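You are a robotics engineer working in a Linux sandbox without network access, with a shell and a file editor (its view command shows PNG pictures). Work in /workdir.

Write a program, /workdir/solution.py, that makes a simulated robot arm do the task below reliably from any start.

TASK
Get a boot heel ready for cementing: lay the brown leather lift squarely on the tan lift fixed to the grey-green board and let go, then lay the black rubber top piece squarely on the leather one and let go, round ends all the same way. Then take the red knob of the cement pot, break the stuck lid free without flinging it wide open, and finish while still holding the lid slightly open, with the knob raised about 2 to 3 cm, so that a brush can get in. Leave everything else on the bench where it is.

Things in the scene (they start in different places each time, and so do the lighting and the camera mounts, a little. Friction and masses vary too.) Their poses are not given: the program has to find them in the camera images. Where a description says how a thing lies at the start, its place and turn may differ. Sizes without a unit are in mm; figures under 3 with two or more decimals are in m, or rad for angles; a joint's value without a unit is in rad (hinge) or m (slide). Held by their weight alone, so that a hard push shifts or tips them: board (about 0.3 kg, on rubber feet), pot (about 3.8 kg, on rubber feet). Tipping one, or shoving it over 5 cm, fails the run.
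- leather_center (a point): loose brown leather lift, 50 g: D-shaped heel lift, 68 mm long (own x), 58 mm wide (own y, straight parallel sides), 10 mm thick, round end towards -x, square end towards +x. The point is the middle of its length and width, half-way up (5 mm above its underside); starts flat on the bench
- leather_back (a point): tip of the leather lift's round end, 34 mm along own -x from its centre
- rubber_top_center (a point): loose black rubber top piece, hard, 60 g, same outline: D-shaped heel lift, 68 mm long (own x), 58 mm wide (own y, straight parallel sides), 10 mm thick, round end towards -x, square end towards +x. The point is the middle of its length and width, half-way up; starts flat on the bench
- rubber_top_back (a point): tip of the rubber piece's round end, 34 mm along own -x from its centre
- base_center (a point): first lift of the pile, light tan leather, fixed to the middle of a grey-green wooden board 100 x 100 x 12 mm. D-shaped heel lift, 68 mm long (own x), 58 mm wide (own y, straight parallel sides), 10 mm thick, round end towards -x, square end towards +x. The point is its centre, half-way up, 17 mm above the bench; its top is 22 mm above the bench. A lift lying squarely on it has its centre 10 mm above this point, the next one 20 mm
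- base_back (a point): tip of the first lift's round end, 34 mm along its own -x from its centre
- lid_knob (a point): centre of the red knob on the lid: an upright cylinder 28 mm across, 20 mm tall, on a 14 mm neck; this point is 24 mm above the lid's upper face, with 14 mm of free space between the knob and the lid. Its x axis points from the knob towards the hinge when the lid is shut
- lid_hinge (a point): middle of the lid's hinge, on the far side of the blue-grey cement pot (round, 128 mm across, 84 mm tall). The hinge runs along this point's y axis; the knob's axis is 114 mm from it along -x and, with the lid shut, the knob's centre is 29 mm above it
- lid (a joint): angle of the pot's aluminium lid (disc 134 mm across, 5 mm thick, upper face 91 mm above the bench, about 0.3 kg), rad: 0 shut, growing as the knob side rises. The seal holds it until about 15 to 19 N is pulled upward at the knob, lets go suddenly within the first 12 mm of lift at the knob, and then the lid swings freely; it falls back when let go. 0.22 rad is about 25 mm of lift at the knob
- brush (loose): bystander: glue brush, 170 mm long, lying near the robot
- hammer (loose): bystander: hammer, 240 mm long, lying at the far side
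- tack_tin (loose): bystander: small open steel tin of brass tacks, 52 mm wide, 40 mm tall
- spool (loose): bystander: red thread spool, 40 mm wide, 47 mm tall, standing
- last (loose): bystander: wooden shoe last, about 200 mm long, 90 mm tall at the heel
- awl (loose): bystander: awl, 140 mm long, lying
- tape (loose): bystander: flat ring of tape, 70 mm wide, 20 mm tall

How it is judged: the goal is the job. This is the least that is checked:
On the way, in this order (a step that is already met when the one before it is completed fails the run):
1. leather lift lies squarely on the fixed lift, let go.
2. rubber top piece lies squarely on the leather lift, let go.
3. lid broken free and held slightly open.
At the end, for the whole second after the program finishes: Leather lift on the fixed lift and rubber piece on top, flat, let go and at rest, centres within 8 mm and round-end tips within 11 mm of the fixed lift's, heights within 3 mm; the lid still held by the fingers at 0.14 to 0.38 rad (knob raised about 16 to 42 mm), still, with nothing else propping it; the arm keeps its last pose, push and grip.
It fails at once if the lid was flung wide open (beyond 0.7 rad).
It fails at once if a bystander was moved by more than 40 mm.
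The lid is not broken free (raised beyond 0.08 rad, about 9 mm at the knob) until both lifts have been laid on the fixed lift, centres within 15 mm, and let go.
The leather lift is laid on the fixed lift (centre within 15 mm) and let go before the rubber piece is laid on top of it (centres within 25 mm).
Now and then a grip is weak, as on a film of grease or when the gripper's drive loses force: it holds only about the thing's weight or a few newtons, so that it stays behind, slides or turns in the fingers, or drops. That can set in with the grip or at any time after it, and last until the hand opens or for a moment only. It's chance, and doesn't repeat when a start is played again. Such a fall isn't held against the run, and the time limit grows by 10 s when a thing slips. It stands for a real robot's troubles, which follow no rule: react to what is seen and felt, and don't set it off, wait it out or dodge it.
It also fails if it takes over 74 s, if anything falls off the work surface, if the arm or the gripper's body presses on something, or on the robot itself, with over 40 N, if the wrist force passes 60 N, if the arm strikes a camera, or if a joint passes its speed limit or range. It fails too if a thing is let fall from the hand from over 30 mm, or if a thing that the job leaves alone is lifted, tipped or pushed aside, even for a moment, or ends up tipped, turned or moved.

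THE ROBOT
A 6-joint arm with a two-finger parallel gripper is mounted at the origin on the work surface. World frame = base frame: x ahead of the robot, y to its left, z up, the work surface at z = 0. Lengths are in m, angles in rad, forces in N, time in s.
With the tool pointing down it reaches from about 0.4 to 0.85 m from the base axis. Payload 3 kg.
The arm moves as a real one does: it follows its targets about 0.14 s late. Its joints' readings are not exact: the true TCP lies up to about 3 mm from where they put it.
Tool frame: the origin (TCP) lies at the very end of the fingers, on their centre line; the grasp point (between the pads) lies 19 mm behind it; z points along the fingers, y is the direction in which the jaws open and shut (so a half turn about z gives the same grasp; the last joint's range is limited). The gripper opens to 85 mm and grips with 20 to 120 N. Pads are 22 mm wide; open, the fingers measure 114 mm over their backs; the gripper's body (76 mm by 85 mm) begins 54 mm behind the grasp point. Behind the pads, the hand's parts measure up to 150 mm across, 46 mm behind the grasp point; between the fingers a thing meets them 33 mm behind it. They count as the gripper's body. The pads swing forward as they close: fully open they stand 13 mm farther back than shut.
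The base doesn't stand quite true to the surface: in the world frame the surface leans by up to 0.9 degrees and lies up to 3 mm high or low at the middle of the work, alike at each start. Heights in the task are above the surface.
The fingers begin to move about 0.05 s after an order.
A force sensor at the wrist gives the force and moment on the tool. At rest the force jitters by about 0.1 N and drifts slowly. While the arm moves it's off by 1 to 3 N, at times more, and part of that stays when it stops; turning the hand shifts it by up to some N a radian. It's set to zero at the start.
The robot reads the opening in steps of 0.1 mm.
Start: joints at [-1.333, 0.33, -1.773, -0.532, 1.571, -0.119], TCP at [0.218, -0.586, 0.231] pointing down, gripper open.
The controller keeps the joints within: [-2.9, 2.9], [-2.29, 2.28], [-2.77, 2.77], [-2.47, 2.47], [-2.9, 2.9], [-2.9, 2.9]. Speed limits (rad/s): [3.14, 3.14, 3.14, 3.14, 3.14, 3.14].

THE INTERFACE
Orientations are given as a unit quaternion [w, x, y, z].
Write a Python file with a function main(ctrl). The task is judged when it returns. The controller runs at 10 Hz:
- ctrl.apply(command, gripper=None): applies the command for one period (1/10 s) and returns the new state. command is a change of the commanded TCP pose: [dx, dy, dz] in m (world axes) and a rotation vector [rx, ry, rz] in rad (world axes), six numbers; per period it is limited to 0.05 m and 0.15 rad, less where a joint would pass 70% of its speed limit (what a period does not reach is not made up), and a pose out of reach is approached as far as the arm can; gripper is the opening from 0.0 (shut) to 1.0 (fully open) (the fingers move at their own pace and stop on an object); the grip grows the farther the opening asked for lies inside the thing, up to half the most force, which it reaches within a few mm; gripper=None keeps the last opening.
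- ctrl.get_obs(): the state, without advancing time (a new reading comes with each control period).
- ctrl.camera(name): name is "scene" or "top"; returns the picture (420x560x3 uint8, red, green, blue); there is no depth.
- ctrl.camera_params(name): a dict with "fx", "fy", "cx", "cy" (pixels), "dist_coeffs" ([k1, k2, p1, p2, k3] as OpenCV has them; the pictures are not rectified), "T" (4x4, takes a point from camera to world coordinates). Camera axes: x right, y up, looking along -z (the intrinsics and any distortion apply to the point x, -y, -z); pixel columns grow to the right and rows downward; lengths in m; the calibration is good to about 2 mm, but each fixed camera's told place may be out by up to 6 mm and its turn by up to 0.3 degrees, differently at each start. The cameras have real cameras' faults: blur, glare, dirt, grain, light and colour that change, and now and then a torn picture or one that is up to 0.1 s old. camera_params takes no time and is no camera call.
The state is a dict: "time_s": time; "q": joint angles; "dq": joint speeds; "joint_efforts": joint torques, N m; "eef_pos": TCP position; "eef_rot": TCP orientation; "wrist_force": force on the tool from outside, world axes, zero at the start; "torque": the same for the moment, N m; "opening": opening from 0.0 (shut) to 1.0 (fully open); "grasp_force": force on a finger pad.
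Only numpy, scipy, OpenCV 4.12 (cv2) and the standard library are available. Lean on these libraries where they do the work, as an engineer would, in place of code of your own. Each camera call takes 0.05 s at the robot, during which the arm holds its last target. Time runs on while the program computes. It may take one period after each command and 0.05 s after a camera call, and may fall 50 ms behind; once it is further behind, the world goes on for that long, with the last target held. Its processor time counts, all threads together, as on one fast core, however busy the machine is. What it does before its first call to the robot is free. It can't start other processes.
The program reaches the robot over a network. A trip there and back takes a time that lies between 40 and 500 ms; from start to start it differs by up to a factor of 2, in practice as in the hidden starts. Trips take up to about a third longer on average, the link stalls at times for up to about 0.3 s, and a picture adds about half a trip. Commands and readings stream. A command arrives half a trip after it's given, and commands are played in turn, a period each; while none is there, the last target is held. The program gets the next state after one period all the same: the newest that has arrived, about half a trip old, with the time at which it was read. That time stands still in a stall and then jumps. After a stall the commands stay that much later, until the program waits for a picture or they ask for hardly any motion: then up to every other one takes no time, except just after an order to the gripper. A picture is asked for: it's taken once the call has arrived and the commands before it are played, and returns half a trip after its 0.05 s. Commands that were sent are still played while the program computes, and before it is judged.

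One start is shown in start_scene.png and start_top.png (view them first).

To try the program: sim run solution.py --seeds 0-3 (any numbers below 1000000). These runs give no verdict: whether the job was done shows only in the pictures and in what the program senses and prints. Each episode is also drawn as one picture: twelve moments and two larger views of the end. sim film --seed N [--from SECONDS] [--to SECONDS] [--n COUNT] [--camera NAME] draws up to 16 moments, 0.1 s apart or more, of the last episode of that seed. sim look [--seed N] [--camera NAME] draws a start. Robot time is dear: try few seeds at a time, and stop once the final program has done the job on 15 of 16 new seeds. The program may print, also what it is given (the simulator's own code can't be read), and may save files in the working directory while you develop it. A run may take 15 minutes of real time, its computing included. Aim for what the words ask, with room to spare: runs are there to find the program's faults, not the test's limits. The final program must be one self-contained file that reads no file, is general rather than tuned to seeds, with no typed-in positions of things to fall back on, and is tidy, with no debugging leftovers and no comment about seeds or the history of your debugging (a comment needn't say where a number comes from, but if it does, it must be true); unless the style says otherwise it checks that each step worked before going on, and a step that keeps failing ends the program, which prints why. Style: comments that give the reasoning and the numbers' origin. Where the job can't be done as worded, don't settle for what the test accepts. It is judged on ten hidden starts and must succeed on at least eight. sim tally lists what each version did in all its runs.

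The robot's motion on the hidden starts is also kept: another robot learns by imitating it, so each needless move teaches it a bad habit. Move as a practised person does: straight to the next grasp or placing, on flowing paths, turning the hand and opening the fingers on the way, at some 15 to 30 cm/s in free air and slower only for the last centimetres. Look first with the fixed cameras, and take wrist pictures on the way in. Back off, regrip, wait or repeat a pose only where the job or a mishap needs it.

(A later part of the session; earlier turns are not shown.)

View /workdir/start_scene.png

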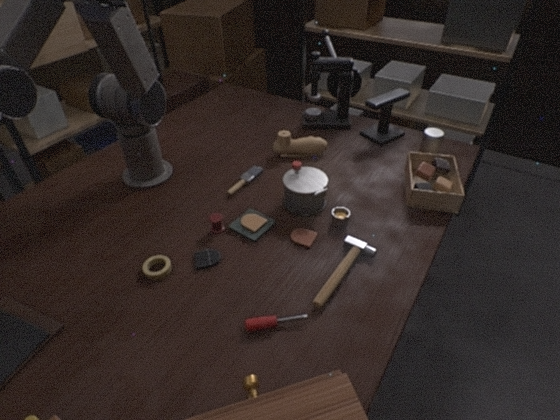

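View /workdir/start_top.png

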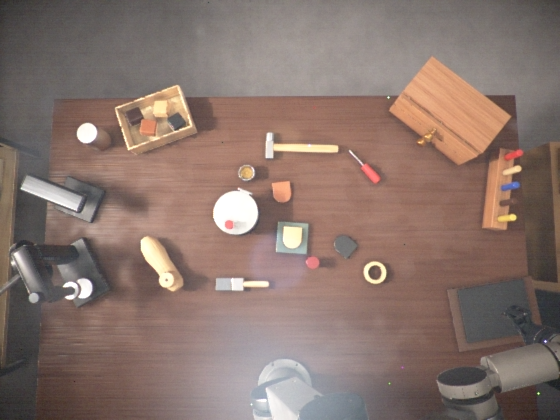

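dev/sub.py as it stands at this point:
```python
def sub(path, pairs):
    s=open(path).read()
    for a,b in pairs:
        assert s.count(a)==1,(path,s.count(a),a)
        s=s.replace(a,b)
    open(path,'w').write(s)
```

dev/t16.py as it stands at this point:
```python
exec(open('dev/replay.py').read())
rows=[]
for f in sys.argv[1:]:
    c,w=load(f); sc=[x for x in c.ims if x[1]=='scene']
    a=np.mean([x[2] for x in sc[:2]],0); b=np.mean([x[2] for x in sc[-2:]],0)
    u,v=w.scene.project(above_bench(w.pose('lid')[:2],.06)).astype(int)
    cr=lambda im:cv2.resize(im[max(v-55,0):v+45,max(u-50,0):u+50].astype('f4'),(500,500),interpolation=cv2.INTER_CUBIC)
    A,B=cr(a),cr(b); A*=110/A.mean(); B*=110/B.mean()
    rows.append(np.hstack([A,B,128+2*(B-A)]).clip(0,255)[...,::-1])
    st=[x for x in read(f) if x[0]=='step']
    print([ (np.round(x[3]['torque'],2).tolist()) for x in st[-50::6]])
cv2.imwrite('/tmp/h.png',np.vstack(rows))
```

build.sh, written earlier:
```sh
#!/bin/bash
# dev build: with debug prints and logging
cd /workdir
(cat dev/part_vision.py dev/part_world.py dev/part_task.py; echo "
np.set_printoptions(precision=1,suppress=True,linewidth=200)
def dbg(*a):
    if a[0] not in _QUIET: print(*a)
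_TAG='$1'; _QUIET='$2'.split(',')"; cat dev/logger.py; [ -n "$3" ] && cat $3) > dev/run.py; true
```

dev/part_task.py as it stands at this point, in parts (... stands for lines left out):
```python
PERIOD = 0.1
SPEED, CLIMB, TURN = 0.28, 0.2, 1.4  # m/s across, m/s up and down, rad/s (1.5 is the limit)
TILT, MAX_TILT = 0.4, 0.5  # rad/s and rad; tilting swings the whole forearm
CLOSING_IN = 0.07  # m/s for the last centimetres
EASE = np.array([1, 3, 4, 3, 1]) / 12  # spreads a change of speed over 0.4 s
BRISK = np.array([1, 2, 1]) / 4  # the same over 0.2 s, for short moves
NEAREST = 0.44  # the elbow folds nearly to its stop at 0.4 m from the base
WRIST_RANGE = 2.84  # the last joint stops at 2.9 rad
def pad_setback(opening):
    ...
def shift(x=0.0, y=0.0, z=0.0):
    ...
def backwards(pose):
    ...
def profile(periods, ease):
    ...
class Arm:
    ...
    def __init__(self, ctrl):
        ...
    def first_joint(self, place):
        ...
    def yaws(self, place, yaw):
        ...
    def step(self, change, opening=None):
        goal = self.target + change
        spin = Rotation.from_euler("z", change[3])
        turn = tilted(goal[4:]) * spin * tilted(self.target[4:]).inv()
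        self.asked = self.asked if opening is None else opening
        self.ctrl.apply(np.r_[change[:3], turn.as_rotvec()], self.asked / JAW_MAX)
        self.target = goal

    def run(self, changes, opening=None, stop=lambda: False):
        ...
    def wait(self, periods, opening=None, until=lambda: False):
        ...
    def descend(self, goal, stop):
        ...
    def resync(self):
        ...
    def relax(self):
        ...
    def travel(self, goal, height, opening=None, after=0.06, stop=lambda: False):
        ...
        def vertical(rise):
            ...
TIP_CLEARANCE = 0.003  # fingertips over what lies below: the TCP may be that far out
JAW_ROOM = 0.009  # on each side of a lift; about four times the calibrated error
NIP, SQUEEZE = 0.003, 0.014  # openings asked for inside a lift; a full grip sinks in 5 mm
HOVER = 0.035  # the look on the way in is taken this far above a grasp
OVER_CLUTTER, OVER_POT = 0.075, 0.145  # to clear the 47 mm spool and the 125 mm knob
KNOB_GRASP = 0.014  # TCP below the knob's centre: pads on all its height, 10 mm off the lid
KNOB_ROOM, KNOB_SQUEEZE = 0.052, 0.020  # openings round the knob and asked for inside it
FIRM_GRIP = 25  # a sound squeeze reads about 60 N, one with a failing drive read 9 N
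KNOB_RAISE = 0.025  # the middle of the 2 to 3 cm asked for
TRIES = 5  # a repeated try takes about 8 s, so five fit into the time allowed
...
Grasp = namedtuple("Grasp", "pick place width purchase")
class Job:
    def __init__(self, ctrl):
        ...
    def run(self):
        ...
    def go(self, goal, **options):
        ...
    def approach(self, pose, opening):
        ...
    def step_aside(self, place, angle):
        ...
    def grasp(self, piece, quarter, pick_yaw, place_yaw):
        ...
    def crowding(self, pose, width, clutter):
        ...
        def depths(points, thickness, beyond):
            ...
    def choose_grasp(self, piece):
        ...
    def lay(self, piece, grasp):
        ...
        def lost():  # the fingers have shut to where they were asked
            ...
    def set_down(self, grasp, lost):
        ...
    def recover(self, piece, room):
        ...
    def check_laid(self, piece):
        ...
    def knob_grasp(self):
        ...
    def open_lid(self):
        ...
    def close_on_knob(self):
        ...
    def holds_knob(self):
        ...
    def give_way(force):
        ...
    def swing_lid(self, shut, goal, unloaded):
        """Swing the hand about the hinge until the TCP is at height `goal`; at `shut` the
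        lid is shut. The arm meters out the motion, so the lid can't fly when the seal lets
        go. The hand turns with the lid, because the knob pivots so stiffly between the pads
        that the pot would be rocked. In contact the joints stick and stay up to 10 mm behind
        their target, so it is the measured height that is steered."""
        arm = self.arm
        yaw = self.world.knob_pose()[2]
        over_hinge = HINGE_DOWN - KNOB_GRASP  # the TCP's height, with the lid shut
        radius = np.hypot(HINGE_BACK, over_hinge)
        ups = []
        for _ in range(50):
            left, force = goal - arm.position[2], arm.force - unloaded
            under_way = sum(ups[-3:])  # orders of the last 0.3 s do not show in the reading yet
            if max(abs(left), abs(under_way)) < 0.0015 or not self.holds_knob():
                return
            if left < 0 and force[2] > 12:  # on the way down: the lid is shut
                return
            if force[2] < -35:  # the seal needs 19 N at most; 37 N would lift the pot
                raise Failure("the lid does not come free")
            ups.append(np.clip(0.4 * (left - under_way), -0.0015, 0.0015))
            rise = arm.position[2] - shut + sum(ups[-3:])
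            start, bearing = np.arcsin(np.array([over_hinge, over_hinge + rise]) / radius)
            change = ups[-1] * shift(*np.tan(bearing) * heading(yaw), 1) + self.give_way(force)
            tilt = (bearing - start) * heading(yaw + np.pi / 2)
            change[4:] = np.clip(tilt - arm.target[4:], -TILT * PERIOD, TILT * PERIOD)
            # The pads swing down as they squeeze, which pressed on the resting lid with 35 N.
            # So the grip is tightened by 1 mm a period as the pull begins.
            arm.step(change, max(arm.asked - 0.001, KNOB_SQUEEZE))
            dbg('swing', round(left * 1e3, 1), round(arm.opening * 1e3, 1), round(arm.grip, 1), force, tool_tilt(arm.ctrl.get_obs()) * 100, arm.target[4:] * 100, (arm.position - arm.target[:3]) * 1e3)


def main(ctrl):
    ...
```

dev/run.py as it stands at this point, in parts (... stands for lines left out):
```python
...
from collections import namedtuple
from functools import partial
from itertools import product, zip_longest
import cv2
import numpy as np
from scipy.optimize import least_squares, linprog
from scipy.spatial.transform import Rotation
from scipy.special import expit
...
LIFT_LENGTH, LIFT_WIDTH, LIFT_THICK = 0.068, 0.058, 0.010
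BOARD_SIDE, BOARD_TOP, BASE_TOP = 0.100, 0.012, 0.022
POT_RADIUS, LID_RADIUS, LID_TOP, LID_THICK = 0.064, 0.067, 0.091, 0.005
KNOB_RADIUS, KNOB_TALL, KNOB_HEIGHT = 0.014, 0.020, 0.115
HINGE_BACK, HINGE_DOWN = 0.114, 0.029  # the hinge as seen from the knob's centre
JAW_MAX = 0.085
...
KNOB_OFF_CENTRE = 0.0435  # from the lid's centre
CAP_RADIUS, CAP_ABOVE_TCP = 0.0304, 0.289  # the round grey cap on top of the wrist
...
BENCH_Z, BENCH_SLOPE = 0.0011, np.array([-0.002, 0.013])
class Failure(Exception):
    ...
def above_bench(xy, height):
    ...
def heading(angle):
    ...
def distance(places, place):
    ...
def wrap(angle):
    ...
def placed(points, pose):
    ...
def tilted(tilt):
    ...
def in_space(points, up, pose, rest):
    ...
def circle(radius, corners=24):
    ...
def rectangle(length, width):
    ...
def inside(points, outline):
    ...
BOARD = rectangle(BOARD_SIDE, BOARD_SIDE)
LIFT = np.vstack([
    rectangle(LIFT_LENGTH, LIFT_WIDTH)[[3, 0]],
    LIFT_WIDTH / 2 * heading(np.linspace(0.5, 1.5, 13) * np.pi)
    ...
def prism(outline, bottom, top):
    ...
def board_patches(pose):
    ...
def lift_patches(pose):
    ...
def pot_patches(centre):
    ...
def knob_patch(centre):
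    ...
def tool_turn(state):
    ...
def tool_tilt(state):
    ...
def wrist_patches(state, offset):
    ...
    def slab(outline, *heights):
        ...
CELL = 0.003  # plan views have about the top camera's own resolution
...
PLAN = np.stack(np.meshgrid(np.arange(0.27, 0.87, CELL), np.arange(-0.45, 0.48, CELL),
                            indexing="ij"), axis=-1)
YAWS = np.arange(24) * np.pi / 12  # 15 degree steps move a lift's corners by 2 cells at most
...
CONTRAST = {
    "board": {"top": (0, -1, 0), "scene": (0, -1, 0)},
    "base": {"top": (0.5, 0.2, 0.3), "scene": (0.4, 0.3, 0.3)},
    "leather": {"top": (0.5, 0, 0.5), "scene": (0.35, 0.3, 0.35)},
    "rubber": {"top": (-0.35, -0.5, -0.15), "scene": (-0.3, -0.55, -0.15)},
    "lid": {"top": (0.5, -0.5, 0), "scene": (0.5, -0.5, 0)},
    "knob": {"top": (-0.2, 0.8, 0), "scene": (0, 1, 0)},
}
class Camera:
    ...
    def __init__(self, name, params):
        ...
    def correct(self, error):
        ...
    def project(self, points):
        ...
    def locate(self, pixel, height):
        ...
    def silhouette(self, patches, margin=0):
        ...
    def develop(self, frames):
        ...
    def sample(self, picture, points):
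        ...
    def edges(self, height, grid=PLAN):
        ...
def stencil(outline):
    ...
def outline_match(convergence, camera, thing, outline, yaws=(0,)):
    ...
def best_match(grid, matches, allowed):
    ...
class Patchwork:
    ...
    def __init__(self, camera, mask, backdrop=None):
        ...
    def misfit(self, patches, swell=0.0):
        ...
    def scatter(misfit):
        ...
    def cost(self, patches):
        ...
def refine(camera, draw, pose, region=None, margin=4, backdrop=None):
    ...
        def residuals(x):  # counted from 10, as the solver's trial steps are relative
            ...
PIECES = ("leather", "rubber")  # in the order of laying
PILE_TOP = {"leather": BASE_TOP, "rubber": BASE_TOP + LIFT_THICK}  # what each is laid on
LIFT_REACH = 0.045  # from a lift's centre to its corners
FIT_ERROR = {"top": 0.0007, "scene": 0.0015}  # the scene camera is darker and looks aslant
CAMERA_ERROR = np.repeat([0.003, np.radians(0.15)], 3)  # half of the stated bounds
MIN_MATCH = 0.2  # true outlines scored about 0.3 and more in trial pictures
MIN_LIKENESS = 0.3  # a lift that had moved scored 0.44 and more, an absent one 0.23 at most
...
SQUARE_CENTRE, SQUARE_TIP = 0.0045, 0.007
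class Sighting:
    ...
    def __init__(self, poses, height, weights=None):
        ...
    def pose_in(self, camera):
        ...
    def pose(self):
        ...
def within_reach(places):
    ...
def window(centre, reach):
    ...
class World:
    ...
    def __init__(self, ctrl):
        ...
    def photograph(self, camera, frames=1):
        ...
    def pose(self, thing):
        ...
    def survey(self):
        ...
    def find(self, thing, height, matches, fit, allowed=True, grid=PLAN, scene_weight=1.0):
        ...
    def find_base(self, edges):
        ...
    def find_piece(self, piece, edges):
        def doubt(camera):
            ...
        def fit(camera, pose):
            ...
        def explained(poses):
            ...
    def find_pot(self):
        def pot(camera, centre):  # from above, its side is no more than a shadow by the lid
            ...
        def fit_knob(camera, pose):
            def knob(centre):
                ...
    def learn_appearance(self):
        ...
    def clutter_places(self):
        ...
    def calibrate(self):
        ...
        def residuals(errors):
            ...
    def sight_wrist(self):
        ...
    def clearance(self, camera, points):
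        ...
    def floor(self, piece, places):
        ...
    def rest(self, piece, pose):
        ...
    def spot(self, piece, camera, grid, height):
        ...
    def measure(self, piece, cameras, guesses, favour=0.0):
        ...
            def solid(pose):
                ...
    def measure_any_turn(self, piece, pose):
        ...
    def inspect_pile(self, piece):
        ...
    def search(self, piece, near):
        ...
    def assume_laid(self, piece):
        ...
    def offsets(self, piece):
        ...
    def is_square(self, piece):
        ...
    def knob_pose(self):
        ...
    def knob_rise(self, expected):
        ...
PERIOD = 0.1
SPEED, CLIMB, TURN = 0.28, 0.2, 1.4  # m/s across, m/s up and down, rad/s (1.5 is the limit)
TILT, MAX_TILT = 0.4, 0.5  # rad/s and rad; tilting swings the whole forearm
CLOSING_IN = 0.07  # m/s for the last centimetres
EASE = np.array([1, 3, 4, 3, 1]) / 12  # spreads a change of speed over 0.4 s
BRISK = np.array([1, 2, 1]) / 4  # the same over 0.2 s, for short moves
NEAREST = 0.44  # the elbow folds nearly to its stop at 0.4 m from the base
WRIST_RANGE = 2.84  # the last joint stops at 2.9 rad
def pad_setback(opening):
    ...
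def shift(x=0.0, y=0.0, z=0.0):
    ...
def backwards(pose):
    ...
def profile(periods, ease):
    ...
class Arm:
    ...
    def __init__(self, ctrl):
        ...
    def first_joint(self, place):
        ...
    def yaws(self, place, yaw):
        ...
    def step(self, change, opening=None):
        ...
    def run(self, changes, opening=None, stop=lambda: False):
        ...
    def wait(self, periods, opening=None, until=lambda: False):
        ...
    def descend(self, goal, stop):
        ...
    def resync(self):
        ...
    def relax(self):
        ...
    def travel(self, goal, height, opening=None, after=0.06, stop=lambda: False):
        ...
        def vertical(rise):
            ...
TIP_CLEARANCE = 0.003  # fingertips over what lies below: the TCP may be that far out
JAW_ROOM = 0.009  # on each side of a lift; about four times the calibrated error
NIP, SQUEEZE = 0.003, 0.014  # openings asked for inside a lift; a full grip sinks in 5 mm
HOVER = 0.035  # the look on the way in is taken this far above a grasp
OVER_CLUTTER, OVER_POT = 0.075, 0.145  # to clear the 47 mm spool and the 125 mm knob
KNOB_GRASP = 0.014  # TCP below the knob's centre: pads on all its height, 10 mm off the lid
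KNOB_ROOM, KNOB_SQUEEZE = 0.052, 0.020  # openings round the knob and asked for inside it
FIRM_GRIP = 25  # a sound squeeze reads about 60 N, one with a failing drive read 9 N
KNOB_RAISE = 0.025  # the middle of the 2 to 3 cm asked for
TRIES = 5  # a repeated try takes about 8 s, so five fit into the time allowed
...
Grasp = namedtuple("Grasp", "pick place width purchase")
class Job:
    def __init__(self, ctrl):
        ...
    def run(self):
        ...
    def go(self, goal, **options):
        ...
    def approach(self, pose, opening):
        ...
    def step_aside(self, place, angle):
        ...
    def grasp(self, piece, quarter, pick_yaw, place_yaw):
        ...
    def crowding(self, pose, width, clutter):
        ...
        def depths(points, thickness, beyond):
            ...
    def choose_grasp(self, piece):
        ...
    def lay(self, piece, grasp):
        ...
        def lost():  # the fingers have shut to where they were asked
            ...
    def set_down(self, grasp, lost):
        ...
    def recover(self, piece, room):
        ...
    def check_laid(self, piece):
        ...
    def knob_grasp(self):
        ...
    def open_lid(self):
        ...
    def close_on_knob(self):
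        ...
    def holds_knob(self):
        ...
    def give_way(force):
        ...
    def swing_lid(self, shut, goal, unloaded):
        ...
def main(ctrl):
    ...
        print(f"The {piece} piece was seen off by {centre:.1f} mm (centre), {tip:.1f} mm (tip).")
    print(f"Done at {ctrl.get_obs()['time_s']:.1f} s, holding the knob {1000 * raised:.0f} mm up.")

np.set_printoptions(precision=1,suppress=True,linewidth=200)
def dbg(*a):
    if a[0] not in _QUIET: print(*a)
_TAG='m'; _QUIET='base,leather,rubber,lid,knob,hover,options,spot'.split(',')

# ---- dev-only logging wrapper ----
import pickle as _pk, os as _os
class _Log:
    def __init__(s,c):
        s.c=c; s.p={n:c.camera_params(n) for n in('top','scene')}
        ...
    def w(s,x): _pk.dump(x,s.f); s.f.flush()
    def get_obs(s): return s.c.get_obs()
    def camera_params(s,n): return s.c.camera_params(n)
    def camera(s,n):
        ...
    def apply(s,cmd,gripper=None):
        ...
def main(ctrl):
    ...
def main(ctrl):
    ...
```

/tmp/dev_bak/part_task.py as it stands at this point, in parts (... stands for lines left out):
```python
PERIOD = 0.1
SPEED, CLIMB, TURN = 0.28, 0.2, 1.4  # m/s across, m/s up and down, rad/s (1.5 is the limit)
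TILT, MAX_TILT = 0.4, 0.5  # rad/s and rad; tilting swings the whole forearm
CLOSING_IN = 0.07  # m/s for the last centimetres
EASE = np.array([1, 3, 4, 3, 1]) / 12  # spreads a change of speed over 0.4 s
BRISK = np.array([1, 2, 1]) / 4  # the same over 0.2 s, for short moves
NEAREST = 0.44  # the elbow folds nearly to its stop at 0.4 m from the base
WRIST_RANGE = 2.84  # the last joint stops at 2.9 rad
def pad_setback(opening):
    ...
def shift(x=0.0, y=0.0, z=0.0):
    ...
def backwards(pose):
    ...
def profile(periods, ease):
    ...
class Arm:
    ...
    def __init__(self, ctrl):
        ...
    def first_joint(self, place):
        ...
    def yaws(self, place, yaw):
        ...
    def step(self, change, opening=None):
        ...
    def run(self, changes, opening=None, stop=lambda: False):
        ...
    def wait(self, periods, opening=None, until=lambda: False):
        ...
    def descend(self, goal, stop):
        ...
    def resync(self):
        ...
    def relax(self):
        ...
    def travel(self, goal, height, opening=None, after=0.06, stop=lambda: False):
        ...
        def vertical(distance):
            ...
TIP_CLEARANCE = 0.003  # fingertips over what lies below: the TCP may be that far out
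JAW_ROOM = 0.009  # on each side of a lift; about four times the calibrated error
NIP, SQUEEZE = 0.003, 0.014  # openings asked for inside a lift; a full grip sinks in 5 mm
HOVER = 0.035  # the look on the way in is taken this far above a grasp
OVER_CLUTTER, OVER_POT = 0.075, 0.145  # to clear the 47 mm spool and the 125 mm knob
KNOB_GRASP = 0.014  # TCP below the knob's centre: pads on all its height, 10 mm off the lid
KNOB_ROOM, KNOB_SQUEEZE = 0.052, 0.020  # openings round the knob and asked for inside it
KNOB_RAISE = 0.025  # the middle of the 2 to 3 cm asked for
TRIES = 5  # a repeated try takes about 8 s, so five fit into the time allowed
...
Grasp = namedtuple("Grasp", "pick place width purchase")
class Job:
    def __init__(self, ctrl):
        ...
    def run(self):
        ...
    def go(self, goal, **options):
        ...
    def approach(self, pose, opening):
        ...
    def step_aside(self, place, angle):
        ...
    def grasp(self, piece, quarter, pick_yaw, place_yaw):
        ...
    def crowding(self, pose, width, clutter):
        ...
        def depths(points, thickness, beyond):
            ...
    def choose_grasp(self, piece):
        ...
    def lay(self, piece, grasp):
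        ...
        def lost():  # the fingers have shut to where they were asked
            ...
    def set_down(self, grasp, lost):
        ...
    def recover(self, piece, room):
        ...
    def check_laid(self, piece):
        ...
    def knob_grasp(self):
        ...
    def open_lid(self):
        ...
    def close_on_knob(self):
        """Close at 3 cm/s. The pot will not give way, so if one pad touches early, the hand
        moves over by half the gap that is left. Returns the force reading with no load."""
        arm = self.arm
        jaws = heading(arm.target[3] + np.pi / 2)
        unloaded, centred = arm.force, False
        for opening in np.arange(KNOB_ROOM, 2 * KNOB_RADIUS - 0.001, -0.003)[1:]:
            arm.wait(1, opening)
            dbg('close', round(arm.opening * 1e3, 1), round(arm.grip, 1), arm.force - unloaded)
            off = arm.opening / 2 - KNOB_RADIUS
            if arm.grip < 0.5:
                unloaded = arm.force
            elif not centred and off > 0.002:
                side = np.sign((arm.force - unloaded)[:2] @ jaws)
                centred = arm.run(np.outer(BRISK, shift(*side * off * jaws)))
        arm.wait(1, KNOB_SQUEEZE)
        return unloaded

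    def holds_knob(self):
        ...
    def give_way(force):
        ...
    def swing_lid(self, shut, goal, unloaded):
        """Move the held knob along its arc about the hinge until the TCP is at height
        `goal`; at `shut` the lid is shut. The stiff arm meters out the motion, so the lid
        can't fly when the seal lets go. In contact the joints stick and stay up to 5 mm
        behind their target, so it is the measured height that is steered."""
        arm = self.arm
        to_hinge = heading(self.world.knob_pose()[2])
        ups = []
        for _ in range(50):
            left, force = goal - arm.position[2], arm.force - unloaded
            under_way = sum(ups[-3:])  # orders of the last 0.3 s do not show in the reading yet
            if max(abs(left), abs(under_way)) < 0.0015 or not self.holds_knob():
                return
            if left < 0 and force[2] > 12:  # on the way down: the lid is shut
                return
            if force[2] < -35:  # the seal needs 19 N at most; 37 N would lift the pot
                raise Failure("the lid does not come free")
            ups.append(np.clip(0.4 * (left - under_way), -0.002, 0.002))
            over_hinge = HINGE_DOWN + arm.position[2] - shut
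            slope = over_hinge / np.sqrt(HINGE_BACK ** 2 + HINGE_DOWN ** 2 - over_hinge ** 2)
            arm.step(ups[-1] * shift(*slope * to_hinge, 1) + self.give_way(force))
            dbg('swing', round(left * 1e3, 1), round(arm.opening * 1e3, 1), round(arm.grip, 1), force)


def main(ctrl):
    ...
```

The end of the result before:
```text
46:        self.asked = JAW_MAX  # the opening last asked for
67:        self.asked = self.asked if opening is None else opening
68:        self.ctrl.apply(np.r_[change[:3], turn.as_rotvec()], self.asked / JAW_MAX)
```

```bash
cd /workdir && python3 - <<'EOF'
import sys; sys.path.insert(0,'dev')
from sub import sub
sub('dev/part_task.py',[
('''        self.asked = self.asked if opening is None else opening
        self.ctrl.apply(np.r_[change[:3], turn.as_rotvec()], self.asked / JAW_MAX)
''','''        order = None
        if opening not in (None, self.asked):
            self.asked, order = opening, opening / JAW_MAX
        self.ctrl.apply(np.r_[change[:3], turn.as_rotvec()], order)
''')])
EOF
dev/build.sh n "base,leather,rubber,lid,knob,hover,options,spot"; sim run dev/run.py --seeds 13-14; OMP_NUM_THREADS=1 python3 dev/t16.py log/n_*.pkl
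```

View /tmp/h.png

```text
seed 13: ran (26.53 s, 1.45 s of it while the program computed)
  peaks (forces smoothed over 0.04 s; joint_speed as a share of its limit): {'wrist_N': 40.19, 'joint_speed': 0.35}
  printed:
    log /workdir/log/n_51965
    cap [ 2.8 -3.6] 0.92
    grip leather 55.7 36.3 [-1.5  1.1  8.7] [-0.9  0.1  0.1] 5.7583
    set down 0.0 [-0.7 -0.4 -0.2 -0.4 -0.2 -0.4 -0.4 -0.5 -0.6 -0.4  0.8] [-4.4  0.8  9.8] [-0.4 -0.1  1.8] 8.6583
    cap [-1.9  2.7] 0.43
    fits [(array([2.1, 2.4]), 1.1, 32, -16.95), (array([2.1, 2.6]), 0.7, 32, -16.95)]
    grip rubber 55.9 45.7 [-7.2  0.8 15.7] [0.4 0.4 1.1] 12.4083
    set down -0.5 [-0.8 -0.6 -1.3 -1.2 -1.  -0.5 -0.9 -0.8 -0.5 -0.8 -0.5  1.5] [-4.   1.7 10.6] [ 0.1 -0.3  2.8] 15.5083
    cap [2.7 1.7] 0.76
    fits [(array([-4., -1.]), 0.2, 42, -17.48), (array([-4.3, -1. ]), 0.4, 42, -17.48)]
    close 52.0 0.0 [-0.2  0.3 -0.1]
    close 49.0 0.0 [0.4 0.1 0.1]
    close 46.0 0.0 [-0.1 -0.1 -0. ]
    close 43.0 0.0 [-0.  -0.1  0.1]
    close 40.1 0.0 [ 0.1  0.1 -0.1]
    close 37.0 0.0 [ 0.1 -0.   0.1]
    close 34.0 0.0 [ 0.  -0.1 -0. ]
    close 31.0 0.0 [-0.1  0.  -0. ]
    swing 25.0 28.2 8.1 [0. 0. 0.] [-0.1 -0.1] [0.  1.3] [-0.  -0.6 -0.9]
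    swing 25.0 27.4 15.1 [ -8.9 -16.1  10.5] [-0.2 -0. ] [0.  2.6] [ 0.1 -0.1 -2.6]
    swing 25.2 26.8 33.8 [ -6.3 -15.6  20.1] [-0.6  0.7] [0.1 3.8] [-0.3  0.3 -4.2]
    swing 25.3 26.1 53.6 [ 4.8 -9.3 29.5] [-0.8  2. ] [0.1 3.7] [-1.5  0.7 -5.3]
    swing 24.9 26.0 58.8 [17.2 -2.5 11. ] [-0.7  3.1] [0.1 4. ] [-3.5  0.4 -6.6]
    swing 24.7 26.0 59.0 [16.7  1.6  1.8] [-0.7  3.8] [0.1 4.3] [-5.2  0.2 -7.8]
    swing 24.4 26.0 59.2 [14.6  3.2 -3.4] [-0.7  4.3] [0.1 4.5] [-5.8  0.1 -8.2]
    swing 23.3 25.9 59.4 [12.4  3.2 -5.3] [-0.8  4.7] [0.1 5.4] [-6.5 -0.  -9. ]
    swing 22.6 25.9 59.6 [ 9.1  2.9 -8.1] [-0.8  5.4] [0.1 6.1] [-7.1 -0.1 -9.8]
    swing 21.9 25.9 59.6 [  5.8   1.9 -11. ] [-0.8  5.4] [0.1 6.7] [ -7.7  -0.1 -11.3]
    swing 21.9 25.9 59.6 [  5.8   1.9 -11. ] [-0.8  5.4] [0.1 6.7] [ -8.2  -0.1 -12.8]
    swing 21.9 25.9 61.6 [  5.8   1.9 -11. ] [-0.3  6.6] [0.1 6.7] [-6.   0.4 -8.4]
    swing 16.0 25.9 61.8 [-17.3  -6.8   6. ] [-0.3  6.7] [ 0.2 10.7] [-5.3  0.8 -9.1]
    swing 15.2 25.9 61.3 [-18.9  -7.5   7.3] [-0.3  7.1] [ 0.2 12.7] [-4.9  1.1 -9.9]
    swing 14.5 25.9 61.1 [-15.7  -5.7   2.4] [-0.3  7.3] [ 0.2 13.3] [ -4.1   1.3 -10.3]
    swing 13.4 25.9 61.1 [-15.2  -5.7   0.7] [-0.3  7.9] [ 0.3 14.3] [ -3.4   1.6 -10.4]
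    swing 12.0 25.9 61.2 [-15.2  -5.6   0.5] [-0.3 10.2] [ 0.3 15.6] [ -3.1   1.7 -10.5]
    swing 10.6 25.9 61.2 [-14.7  -5.3   1.4] [-0.2 12.2] [ 0.3 16.8] [ -2.8   1.7 -10.2]
    swing 8.8 25.9 61.0 [-13.5  -4.4   1.7] [-0.2 13.3] [ 0.3 18.5] [ -2.4   1.6 -10. ]
    swing 7.1 25.9 60.7 [-7.4 -2.5 -1.3] [-0.1 14.3] [ 0.3 19.6] [-1.8  1.5 -8.8]
    swing 4.9 25.9 60.4 [ 2.5  2.2 -6.6] [ 0.1 15.3] [ 0.4 20.6] [-1.1  1.2 -6.4]
    swing 2.1 25.9 60.4 [  8.3   6.1 -10. ] [ 0.2 16.5] [ 0.4 21.5] [-1.3  0.7 -4.3]
    lidfit 28.33249228160657 0.03 2.11
    raised 29.402027856127113 27.585914839741516 25.86826697892272 [-1.6  7.7 -7.6] 23.7083
    The leather piece was seen off by 3.2 mm (centre), 2.7 mm (tip).
    The rubber piece was seen off by 4.1 mm (centre), 4.1 mm (tip).
    Done at 23.7 s, holding the knob 29 mm up.
    after end: drift [0.  0.  0.1 0.  0. ] grip [25.9 60.3] [-1.1  7.2 -7.5]
seed 14: ran (27.47 s, 1.38 s of it while the program computed)
  peaks (forces smoothed over 0.04 s; joint_speed as a share of its limit): {'wrist_N': 32.59, 'joint_speed': 0.49}
  printed:
    log /workdir/log/n_48832
    cap [-1.6  1.3] 1.14
    grip leather 55.7 33.6 [-0.9  0.3  4.6] [ 0.5 -0.4  1.1] 5.55
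    set down 1.5 [-1.  -1.1 -0.8 -0.7 -0.7 -0.5 -0.8 -0.6] [-2.   0.8  3.1] [ 0.  -0.3  1.8] 9.55
    cap [1.3 5.4] 0.69
    fits [(array([-1.3,  1.6]), -1.2, 32, -21.99), (array([-1.3,  1.7]), -1.2, 32, -21.99)]
    grip rubber 56.0 45.4 [-20.1   0.9  23.8] [-0.2 -0.2  0.7] 13.0667
    set down 0.5 [-1.2 -1.2 -0.8 -0.9 -0.8 -0.8 -0.8 -0.9 -0.5  0.2] [-3.4  1.4  5.9] [ 0.1 -0.3  1.8] 16.975
    cap [-1.8 -2.8] 0.83
    fits [(array([-3.5,  0.8]), -0.2, 42, -19.44), (array([-3.9,  0.3]), -0.1, 42, -19.57)]
    close 52.0 0.0 [-0.1  0.  -0.5]
    close 52.0 0.0 [-0.2  0.1  0.5]
    close 49.1 0.0 [-0.3 -0.2 -0.1]
    close 46.0 0.0 [0.1 0.1 0.1]
    close 43.0 0.0 [ 0.2 -0.1  0.1]
    close 40.1 0.0 [-0.   0.  -0.1]
    close 37.1 0.0 [ 0.1  0.1 -0. ]
    close 34.1 0.0 [ 0.1 -0.1  0. ]
    swing 25.0 31.0 0.0 [0. 0. 0.] [ 0. -0.] [-0.3  1.3] [-0.2 -0.3 -0.9]
    swing 25.0 28.2 3.7 [-0.1  0.1  0.2] [ 0.1 -0. ] [-0.6  2.6] [-0.5  0.1 -2.3]
    swing 24.9 27.4 14.1 [-0.8  7.6  3.7] [ 0.1 -0. ] [-0.9  3.9] [-0.9 -0.1 -3.7]
    swing 24.9 26.8 33.9 [-0.4  8.2  6.6] [-0.1  0.7] [-0.9  3.9] [-1.2 -0.5 -5.7]
    swing 25.3 26.2 53.9 [-7.2  4.1 35.1] [-0.6  2.2] [-0.8  3.6] [-1.5 -0.8 -6.8]
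    swing 25.0 26.0 58.4 [ 0.1  4.5 23. ] [-1.   3.3] [-0.9  3.9] [-2.  -1.1 -8. ]
    swing 24.7 26.0 59.1 [9.8 6.2 8.1] [-1.2  4. ] [-1.   4.1] [-3.1 -1.5 -9.2]
    swing 24.3 25.9 59.2 [16.4  8.2 -3.5] [-1.2  4.1] [-1.   4.4] [-4.2 -2.1 -9.7]
    swing 23.3 25.9 59.4 [15.   6.  -6.4] [-1.4  4.4] [-1.2  5.3] [ -5.5  -2.5 -10.5]
    swing 22.6 25.9 59.6 [13.6  4.3 -9.8] [-1.5  4.9] [-1.4  5.9] [ -6.4  -2.7 -11.3]
    swing 21.9 25.9 59.9 [ 11.9   3.4 -12.4] [-1.7  5.3] [-1.5  6.5] [ -7.1  -2.9 -12.2]
    swing 21.4 25.9 59.8 [  7.4   1.5 -12.9] [-2.   6.3] [-1.6  7. ] [ -7.4  -2.8 -12.7]
    swing 20.4 25.9 60.8 [  1.3  -0.7 -16.6] [-2.   6.7] [-1.8  7.8] [ -6.2  -2.  -11.2]
    swing 17.3 25.9 61.7 [-6.7 -4.5 -8.3] [-2.1  6.9] [-2.5 10.5] [-4.2 -1.3 -8.9]
    swing 13.5 25.9 61.5 [-15.   -8.6   1. ] [-2.3  7.5] [-3.2 13.8] [-3.5 -0.7 -8.9]
    swing 12.0 25.9 61.6 [-13.9  -9.4  -0.2] [-2.6  8.7] [-3.5 15.1] [-2.8  0.  -8.8]
    swing 10.4 25.9 61.5 [-13.4  -9.6  -0.1] [-3.1 10.8] [-3.9 16.5] [-2.4  0.7 -8.8]
    swing 8.9 25.9 61.6 [-11.6 -10.9   0.4] [-3.8 13.3] [-4.2 17.9] [-2.4  1.5 -8.5]
    swing 7.2 25.9 61.5 [ -9.2 -10.7   0.4] [-4.3 14.8] [-4.5 19.1] [-2.4  2.  -7.9]
    swing 5.5 25.9 61.4 [ -3.5 -12.   -1.4] [-4.7 16.4] [-4.6 19.8] [-2.6  2.8 -6.5]
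    swing 3.5 25.9 61.3 [  1.1 -10.3  -3.5] [-5.  17.7] [-4.8 20.3] [-2.6  3.1 -5.1]
    swing 1.9 25.9 61.3 [ 3.2 -8.6 -4.5] [-5.2 18.8] [-4.9 20.8] [-2.6  3.2 -3.9]
    lidfit 26.266900683402202 0.0 2.83
    raised 26.54838112936661 25.38418539017012 25.86826697892272 [ 2.4 -7.5 -5.4] 24.7
    The leather piece was seen off by 2.1 mm (centre), 2.7 mm (tip).
    The rubber piece was seen off by 3.6 mm (centre), 3.6 mm (tip).
    Done at 24.7 s, holding the knob 27 mm up.
    after end: drift [0.  0.1 0.  0.  0. ] grip [25.9 61.3] [ 2.7 -7.2 -5.5]
seed 13 drawn, picture: /workdir/pics/film_91_13.png
seed 14 drawn, picture: /workdir/pics/film_91_14.png
2 run
[[0.0, 0.0, -0.02], [-0.0, -0.01, 0.01], [0.97, 1.21, -0.05], [1.14, -2.41, -0.03], [-1.54, 2.68, 0.1], [-0.52, -1.34, 0.15], [-0.69, -0.46, 0.23], [-0.71, -0.47, 0.22], [-0.71, -0.47, 0.23]]
[[0.01, -0.01, 0.02], [-0.01, 0.0, 0.03], [-0.17, -3.39, -0.31], [0.82, -1.49, -0.08], [-0.92, 3.06, 0.09], [1.54, -1.57, 0.01], [1.29, 0.62, 0.04], [1.29, 0.64, 0.05], [1.3, 0.65, 0.04]]
[ WARN:0@2.561] global loadsave.cpp:1063 imwrite_ Unsupported depth image for selected encoder is fallbacked to CV_8U.
```

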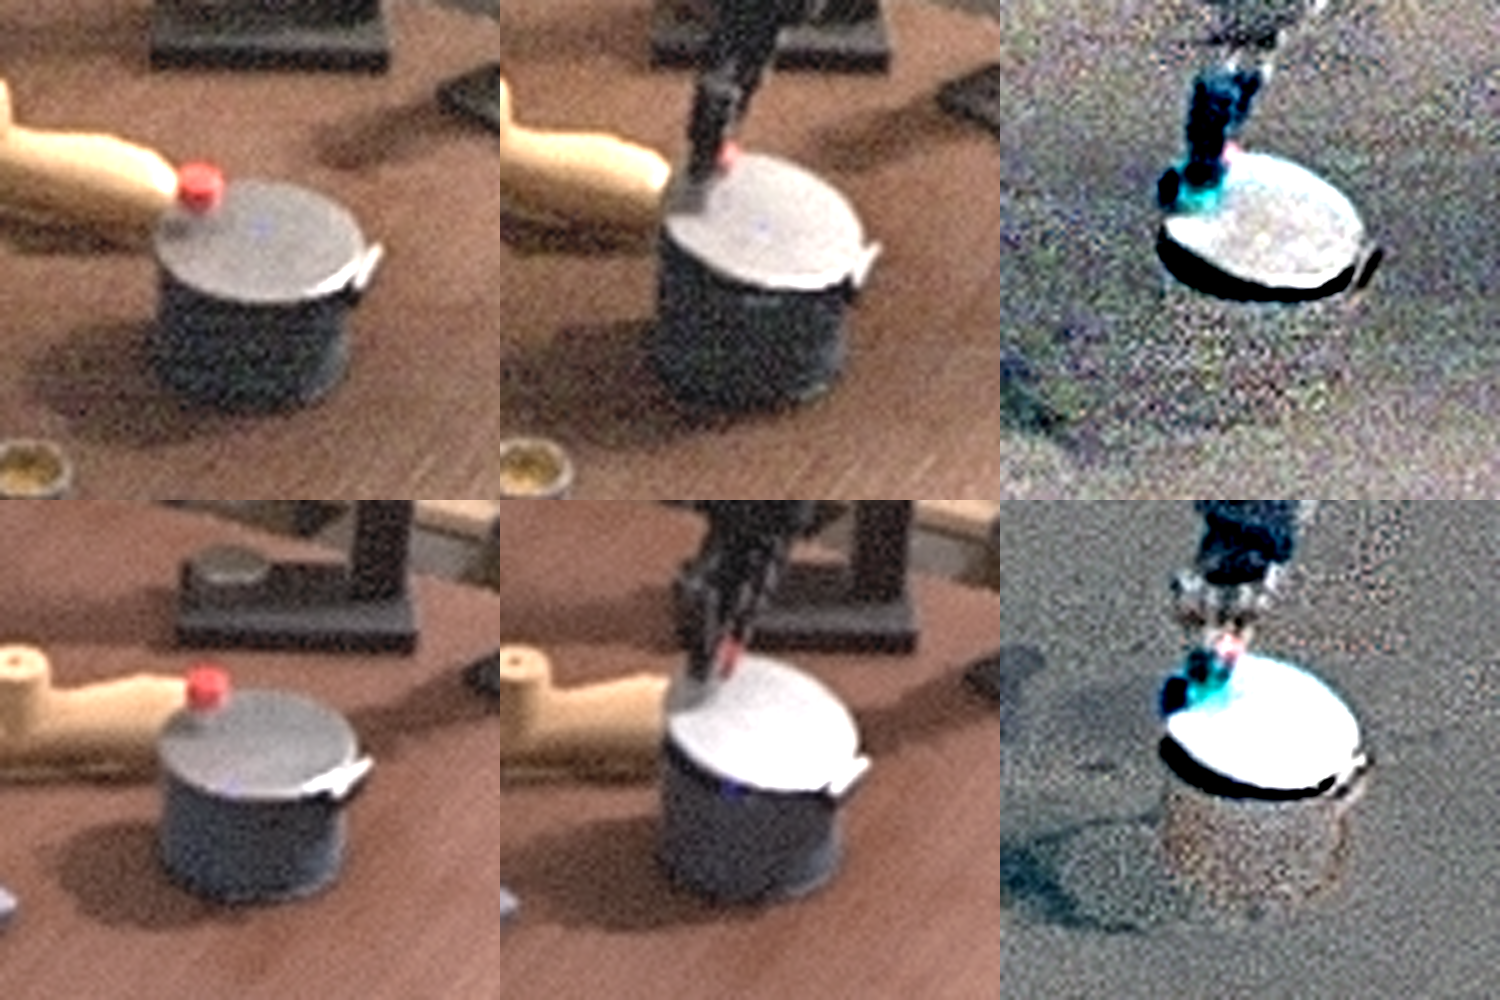

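```bash
cd /workdir && python3 - <<'EOF'
import sys; sys.path.insert(0,'dev')
from sub import sub
sub('dev/part_task.py',[
('''            rise = arm.position[2] - shut + sum(ups[-3:])
''','''            rise = max(arm.position[2] - shut, 0)
            rise += np.clip(under_way, -rise, rise)  # no turning ahead while the seal holds
'''),
('tightened by 1 mm a period','tightened by 0.5 mm a period'),
('arm.asked - 0.001, KNOB','arm.asked - 0.0005, KNOB'),
('0.4 * (left - under_way)','0.3 * (left - under_way)'),
('''        unloaded, centred = arm.force, False
        for opening in np.arange(KNOB_ROOM, 2 * KNOB_RADIUS - 0.001, -0.003)[1:]:
            arm.wait(1, opening)
            dbg('close', round(arm.opening * 1e3, 1), round(arm.grip, 1), arm.force - unloaded)
            off = arm.opening / 2 - KNOB_RADIUS
            if arm.grip < 0.5:
                unloaded = arm.force
            elif not centred and off > 0.001:
                side = np.sign((arm.force - unloaded)[:2] @ jaws)
                centred = arm.run(np.outer(BRISK, shift(*side * off * jaws)))
        return unloaded
''','''        unloaded, centred = arm.force, False
        for _ in range(15):
            arm.wait(1, max(arm.asked - 0.003, 2 * KNOB_RADIUS))
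            dbg('close', round(arm.opening * 1e3, 1), round(arm.grip, 1), arm.force - unloaded)
            off = arm.opening / 2 - KNOB_RADIUS
            if off < 0.001:
                break
            if arm.grip < 0.5:
                unloaded = arm.force
            elif not centred:
                side = np.sign((arm.force - unloaded)[:2] @ jaws)
                centred = arm.run(np.outer(BRISK, shift(*side * off * jaws)))
        return unloaded
''')])
EOF
dev/build.sh o "base,leather,rubber,lid,knob,hover,options,spot"; sim run dev/run.py --seeds 14-15; OMP_NUM_THREADS=1 python3 dev/t16.py log/o_*.pkl
```

View /tmp/h.png

```text
seed 14: ran (28.06 s, 1.38 s of it while the program computed)
  peaks (forces smoothed over 0.04 s; joint_speed as a share of its limit): {'wrist_N': 25.21, 'joint_speed': 0.49}
  printed:
    log /workdir/log/o_48832
    cap [-1.6  1.3] 1.14
    grip leather 55.6 33.0 [-1.8  0.8  6.3] [ 0.5 -0.4  1.1] 5.5583
    set down 1.5 [-1.  -1.  -0.8 -0.5 -0.6 -0.6 -0.8 -0.6] [-2.8  1.1  3.6] [ 0.1 -0.3  1.8] 9.5583
    cap [1.2 5.3] 0.7
    fits [(array([-1.3,  1.7]), -1.2, 32, -21.97), (array([-1.3,  1.7]), -1.2, 32, -21.97)]
    grip rubber 56.0 45.8 [-13.5   0.6  19.5] [-0.2 -0.2  0.7] 13.0667
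    set down 0.5 [-1.1 -1.  -0.7 -0.7 -0.9 -0.6 -0.7 -0.9 -0.5  0.2] [-3.2  1.2  5.3] [ 0.1 -0.3  1.9] 16.9583
    cap [-2.1 -4.1] 0.75
    fits [(array([-3.4,  0.1]), -0.4, 42, -19.78), (array([-3.8, -0.3]), -0.5, 42, -19.85)]
    close 52.0 0.0 [-0.1  0.  -0.4]
    close 52.0 0.0 [-0.   0.2  0.4]
    close 52.0 0.0 [-0.3  0.  -0.3]
    close 49.0 0.0 [-0.1 -0.1  0.3]
    close 46.0 0.0 [ 0.2 -0.2 -0. ]
    close 43.0 0.0 [ 0.1 -0.   0.1]
    close 40.1 0.0 [-0.   0.  -0.1]
    close 37.1 0.0 [ 0.  -0.1 -0.1]
    close 34.0 0.0 [-0.1  0.1  0.1]
    close 31.0 0.0 [ 0.1 -0.   0. ]
    close 28.0 0.4 [-0.2  0.9  0.3]
    swing 25.0 28.0 0.6 [-0.2  0.9  0.3] [ 0. -0.] [0. 0.] [-0.2 -0.3 -0.8]
    swing 25.0 28.0 0.6 [-0.4  1.1  0.3] [ 0. -0.] [-0.  0.] [-0.4 -0.4 -2.4]
    swing 25.0 28.0 0.6 [-0.3  1.1  0.5] [ 0. -0.] [0. 0.] [-0.6 -0.4 -3.8]
    swing 25.0 27.6 5.5 [-0.3  1.2  0.4] [ 0. -0.] [-0.  0.] [-0.8 -0.4 -5.4]
    swing 25.0 27.2 14.1 [-1.   2.1  2.1] [ 0. -0.] [-0.  0.] [-0.9 -0.5 -6.8]
    swing 24.9 27.0 23.2 [-1.9  2.   4.1] [-0.   0.1] [-0.   0.1] [-1.4 -0.7 -8.3]
    swing 24.9 26.7 32.8 [10.3  6.   1.4] [-0.1  0.4] [-0.   0.1] [-2.9 -1.3 -9.6]
    swing 24.7 26.3 42.8 [15.4  6.6 -5.7] [-0.2  0.5] [-0.1  0.5] [ -4.3  -1.8 -10.5]
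    swing 24.1 26.1 52.8 [16.1  7.  -6.2] [-0.3  0.8] [-0.3  1.5] [ -5.8  -2.5 -11.2]
    swing 23.3 25.9 59.7 [ 14.8   4.8 -10. ] [-0.3  1. ] [-0.7  2.9] [ -7.   -2.8 -11.9]
    swing 22.6 25.9 59.9 [ 13.2   4.5 -14.2] [-0.5  1.3] [-1.   4.2] [ -7.9  -3.  -12.7]
    swing 21.8 25.9 60.2 [ 10.7   3.  -16.4] [-0.6  1.8] [-1.3  5.4] [ -8.5  -3.1 -13.6]
    swing 21.2 25.9 60.1 [  6.4   1.1 -16.7] [-1.  3.] [-1.5  6.5] [ -8.7  -3.  -14. ]
    swing 20.1 25.9 60.8 [ -1.1  -0.7 -18.3] [-1.4  4.1] [-1.9  8.1] [ -7.9  -2.7 -13.5]
    swing 18.1 25.9 61.4 [ -7.9  -3.3 -10.4] [-1.8  5.2] [-2.3  9.8] [ -6.9  -2.2 -13.2]
    swing 16.3 25.9 61.8 [-12.2  -5.5  -4.5] [-2.1  6.3] [-2.7 11.4] [ -5.9  -1.6 -13. ]
    swing 14.6 25.9 61.9 [-14.5  -7.9   0.2] [-2.4  7.6] [-3.  12.8] [ -4.9  -1.  -12.7]
    swing 12.8 25.9 61.9 [-15.1  -8.8   0.9] [-2.8  9. ] [-3.4 14.4] [ -4.4  -0.3 -12.7]
    swing 11.3 25.9 61.9 [-14.1  -9.5   1.1] [-3.2 10.4] [-3.7 15.7] [ -4.    0.2 -12.7]
    swing 9.9 25.9 61.8 [-12.6  -9.4   1.3] [-3.6 12. ] [-4.  17.1] [ -3.9   0.7 -12.6]
    swing 8.2 25.9 61.7 [ -9.8 -10.2  -0.2] [-4.1 13.5] [-4.3 18.5] [ -3.9   1.2 -11.9]
    swing 6.4 25.9 61.6 [ -4.3 -10.7  -2.3] [-4.5 14.6] [-4.6 19.8] [ -4.    1.8 -11. ]
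    swing 4.9 25.9 61.5 [-0.6 -9.6 -4.1] [-4.9 16.2] [-4.8 20.4] [-4.4  2.5 -9.5]
    swing 2.9 25.9 61.5 [ 3.4 -8.7 -5.2] [-5.1 17.4] [-5.  21.3] [-4.5  2.7 -8.3]
    lidfit 24.179203061806664 0.23 2.44
    raised 24.179203061806664 23.716400017061297 25.86826697892272 [ 7.7 -3.5 -7.6] 25.2917
    The leather piece was seen off by 2.1 mm (centre), 2.7 mm (tip).
    The rubber piece was seen off by 3.4 mm (centre), 3.4 mm (tip).
    Done at 25.3 s, holding the knob 24 mm up.
    after end: drift [0. 0. 0. 0. 0.] grip [25.9 61.5] [ 7.9 -3.4 -7.6]
seed 15: ran (26.86 s, 1.27 s of it while the program computed)
  peaks (forces smoothed over 0.04 s; joint_speed as a share of its limit): {'wrist_N': 18.58, 'joint_speed': 0.51}
  printed:
    log /workdir/log/o_25097
    cap [ 2.5 -2.2] 0.54
    grip leather 55.6 34.8 [-1.7  0.6  5.8] [ 0.  -0.3  0.8] 5.7
    set down -1.0 [-0.3 -0.3 -0.2 -0.4 -0.   0.1  0.   0.1  0.3  0.   0.   0.1  0.1] [-0.6  0.2  0.1] [-1.1 -0.2  2. ] 8.6
    cap [-0.   2.1] 1.3
    fits [(array([-0.8,  1.1]), -1.7, 32, -20.64), (array([-1.2,  1.2]), -1.4, 32, -20.6)]
    grip rubber 55.9 45.0 [-9.6  1.4 15.3] [ 0.5 -0.4  1.2] 12.45
    set down 1.0 [-0.5 -0.9 -0.5 -0.3  0.1 -0.2 -0.7 -0.8  0.7] [-3.3 -0.6  7.7] [ 0.2 -0.2  1.8] 15.95
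    cap [-0.5  0.7] 1.69
    fits [(array([-2.5,  0.3]), -1.9, 42, -19.5), (array([0.2, 3.7]), -95.0, 42, -18.44)]
    close 52.0 0.0 [-0.1  0.4 -0.1]
    close 49.0 0.0 [ 0.  -0.3 -0.1]
    close 46.0 0.0 [-0.  -0.1  0.3]
    close 43.0 0.0 [ 0.  -0.2  0. ]
    close 40.1 0.0 [ 0.  -0.1  0. ]
    close 37.0 0.0 [-0.  0.  0.]
    close 34.0 0.0 [ 0.   0.  -0.1]
    close 31.0 0.0 [-0.1  0.   0. ]
    close 28.0 3.3 [ 1.5 -7.4  3.1]
    swing 25.0 28.0 3.4 [ 1.5 -7.4  3.1] [-0. -0.] [0. 0.] [-0.2  0.1 -0.9]
    swing 25.0 27.6 6.0 [ 1.4 -6.9  3.4] [-0.1 -0. ] [0. 0.] [-0.3  0.3 -2.3]
    swing 25.0 27.4 14.2 [ 1.8 -7.7  4.7] [-0.1 -0.1] [-0.  0.] [-0.5  0.6 -3.8]
    swing 25.0 27.0 23.2 [ 1.1 -8.4  6.9] [-0.1  0. ] [-0.  0.] [-0.8  0.9 -5.2]
    swing 24.8 26.7 32.8 [ 8.4 -6.1  0. ] [-0.1  0.3] [-0.1  0.3] [-2.2  1.  -6.2]
    swing 24.4 26.4 42.8 [14.4  0.9 -5.5] [-0.2  0.6] [-0.4  1. ] [-4.2  0.7 -7.4]
    swing 24.0 26.1 52.9 [13.3  2.8 -5.8] [-0.3  1.2] [-0.6  1.6] [-5.4  0.5 -8.2]
    swing 23.4 25.9 59.5 [11.5  3.1 -7.9] [-0.5  2. ] [-1.   2.7] [-6.1  0.3 -8.9]
    swing 22.6 25.9 59.7 [  7.9   2.1 -10. ] [-0.7  3. ] [-1.5  4. ] [-6.6  0.2 -9.7]
    swing 21.9 25.9 59.8 [  2.8   0.4 -10.7] [-1.   4.3] [-1.9  5.1] [ -6.5   0.2 -10. ]
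    swing 20.7 25.9 60.1 [ -3.5  -1.1 -12.5] [-1.5  5.4] [-2.7  7.2] [ -6.2   0.1 -10.1]
    swing 19.2 25.9 60.7 [-7.  -0.9 -9.7] [-1.9  6.9] [-3.1  8.5] [-5.5 -0.  -9.9]
    swing 17.6 25.9 61.3 [-10.7   0.6  -3.2] [-2.3  8.4] [-3.7  9.9] [-4.7 -0.2 -9.5]
    swing 15.7 25.9 61.3 [-14.6   1.9   2.9] [-2.7  9.8] [-4.3 11.5] [-4.  -0.4 -9.3]
    swing 13.9 25.9 61.3 [-14.4   4.    3.3] [-3.1 11.3] [-4.8 13. ] [-3.5 -0.7 -9.1]
    swing 12.3 25.9 61.2 [-12.4   6.9   1.6] [-3.5 12.7] [-5.3 14.4] [-3.1 -1.2 -8.9]
    swing 10.6 25.9 61.0 [-8.9  9.5  0.3] [-4.1 14.1] [-5.9 15.8] [-2.9 -1.5 -8.7]
    swing 8.8 25.9 60.9 [-3.6 10.3 -0.9] [-4.7 15.4] [-6.4 17.3] [-2.9 -1.9 -8.2]
    swing 7.1 25.9 60.8 [ 1.6 10.  -2.8] [-5.3 16.8] [-6.9 18.6] [-2.7 -2.2 -7.5]
    swing 5.5 25.9 60.9 [ 2.7  8.2 -3.7] [-5.9 18.1] [-7.2 19.4] [-2.5 -2.5 -6.4]
    swing 3.9 25.9 60.8 [ 3.4  5.3 -4. ] [-6.4 19.1] [-7.4 20. ] [-2.2 -2.5 -5.2]
    swing 2.3 25.9 60.8 [ 3.4  3.6 -4. ] [-6.8 19.8] [-7.6 20.6] [-1.8 -2.5 -3.9]
    lidfit 23.12732510945565 0.11 2.13
    raised 25.546645120640587 24.757062249863516 25.86826697892272 [ 2.7 -3.3 -3.4] 24.1
    The leather piece was seen off by 1.4 mm (centre), 2.2 mm (tip).
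    The rubber piece was seen off by 2.5 mm (centre), 2.8 mm (tip).
    Done at 24.1 s, holding the knob 26 mm up.
    after end: drift [0.  0.1 0.  0.  0. ] grip [25.9 60.9] [ 4.1 -3.4 -3.7]
seed 14 drawn, picture: /workdir/pics/film_93_14.png
seed 15 drawn, picture: /workdir/pics/film_93_15.png
2 run
[[0.02, -0.03, 0.0], [0.01, -0.02, -0.01], [-1.1, -1.51, -0.04], [-0.3, 0.37, -0.04], [1.64, 1.34, -0.05], [0.61, -1.01, 0.15], [-0.34, -1.06, 0.13], [-0.33, -1.1, 0.14], [-0.33, -1.12, 0.14]]
[[0.0, -0.01, -0.0], [0.17, 0.05, -0.0], [1.22, -1.84, -0.0], [0.51, -1.08, 0.04], [-1.51, 2.77, 0.09], [-0.71, -1.23, 0.1], [0.04, -1.53, 0.11], [0.05, -1.53, 0.12], [0.04, -1.52, 0.11]]
[ WARN:0@2.355] global loadsave.cpp:1063 imwrite_ Unsupported depth image for selected encoder is fallbacked to CV_8U.
```

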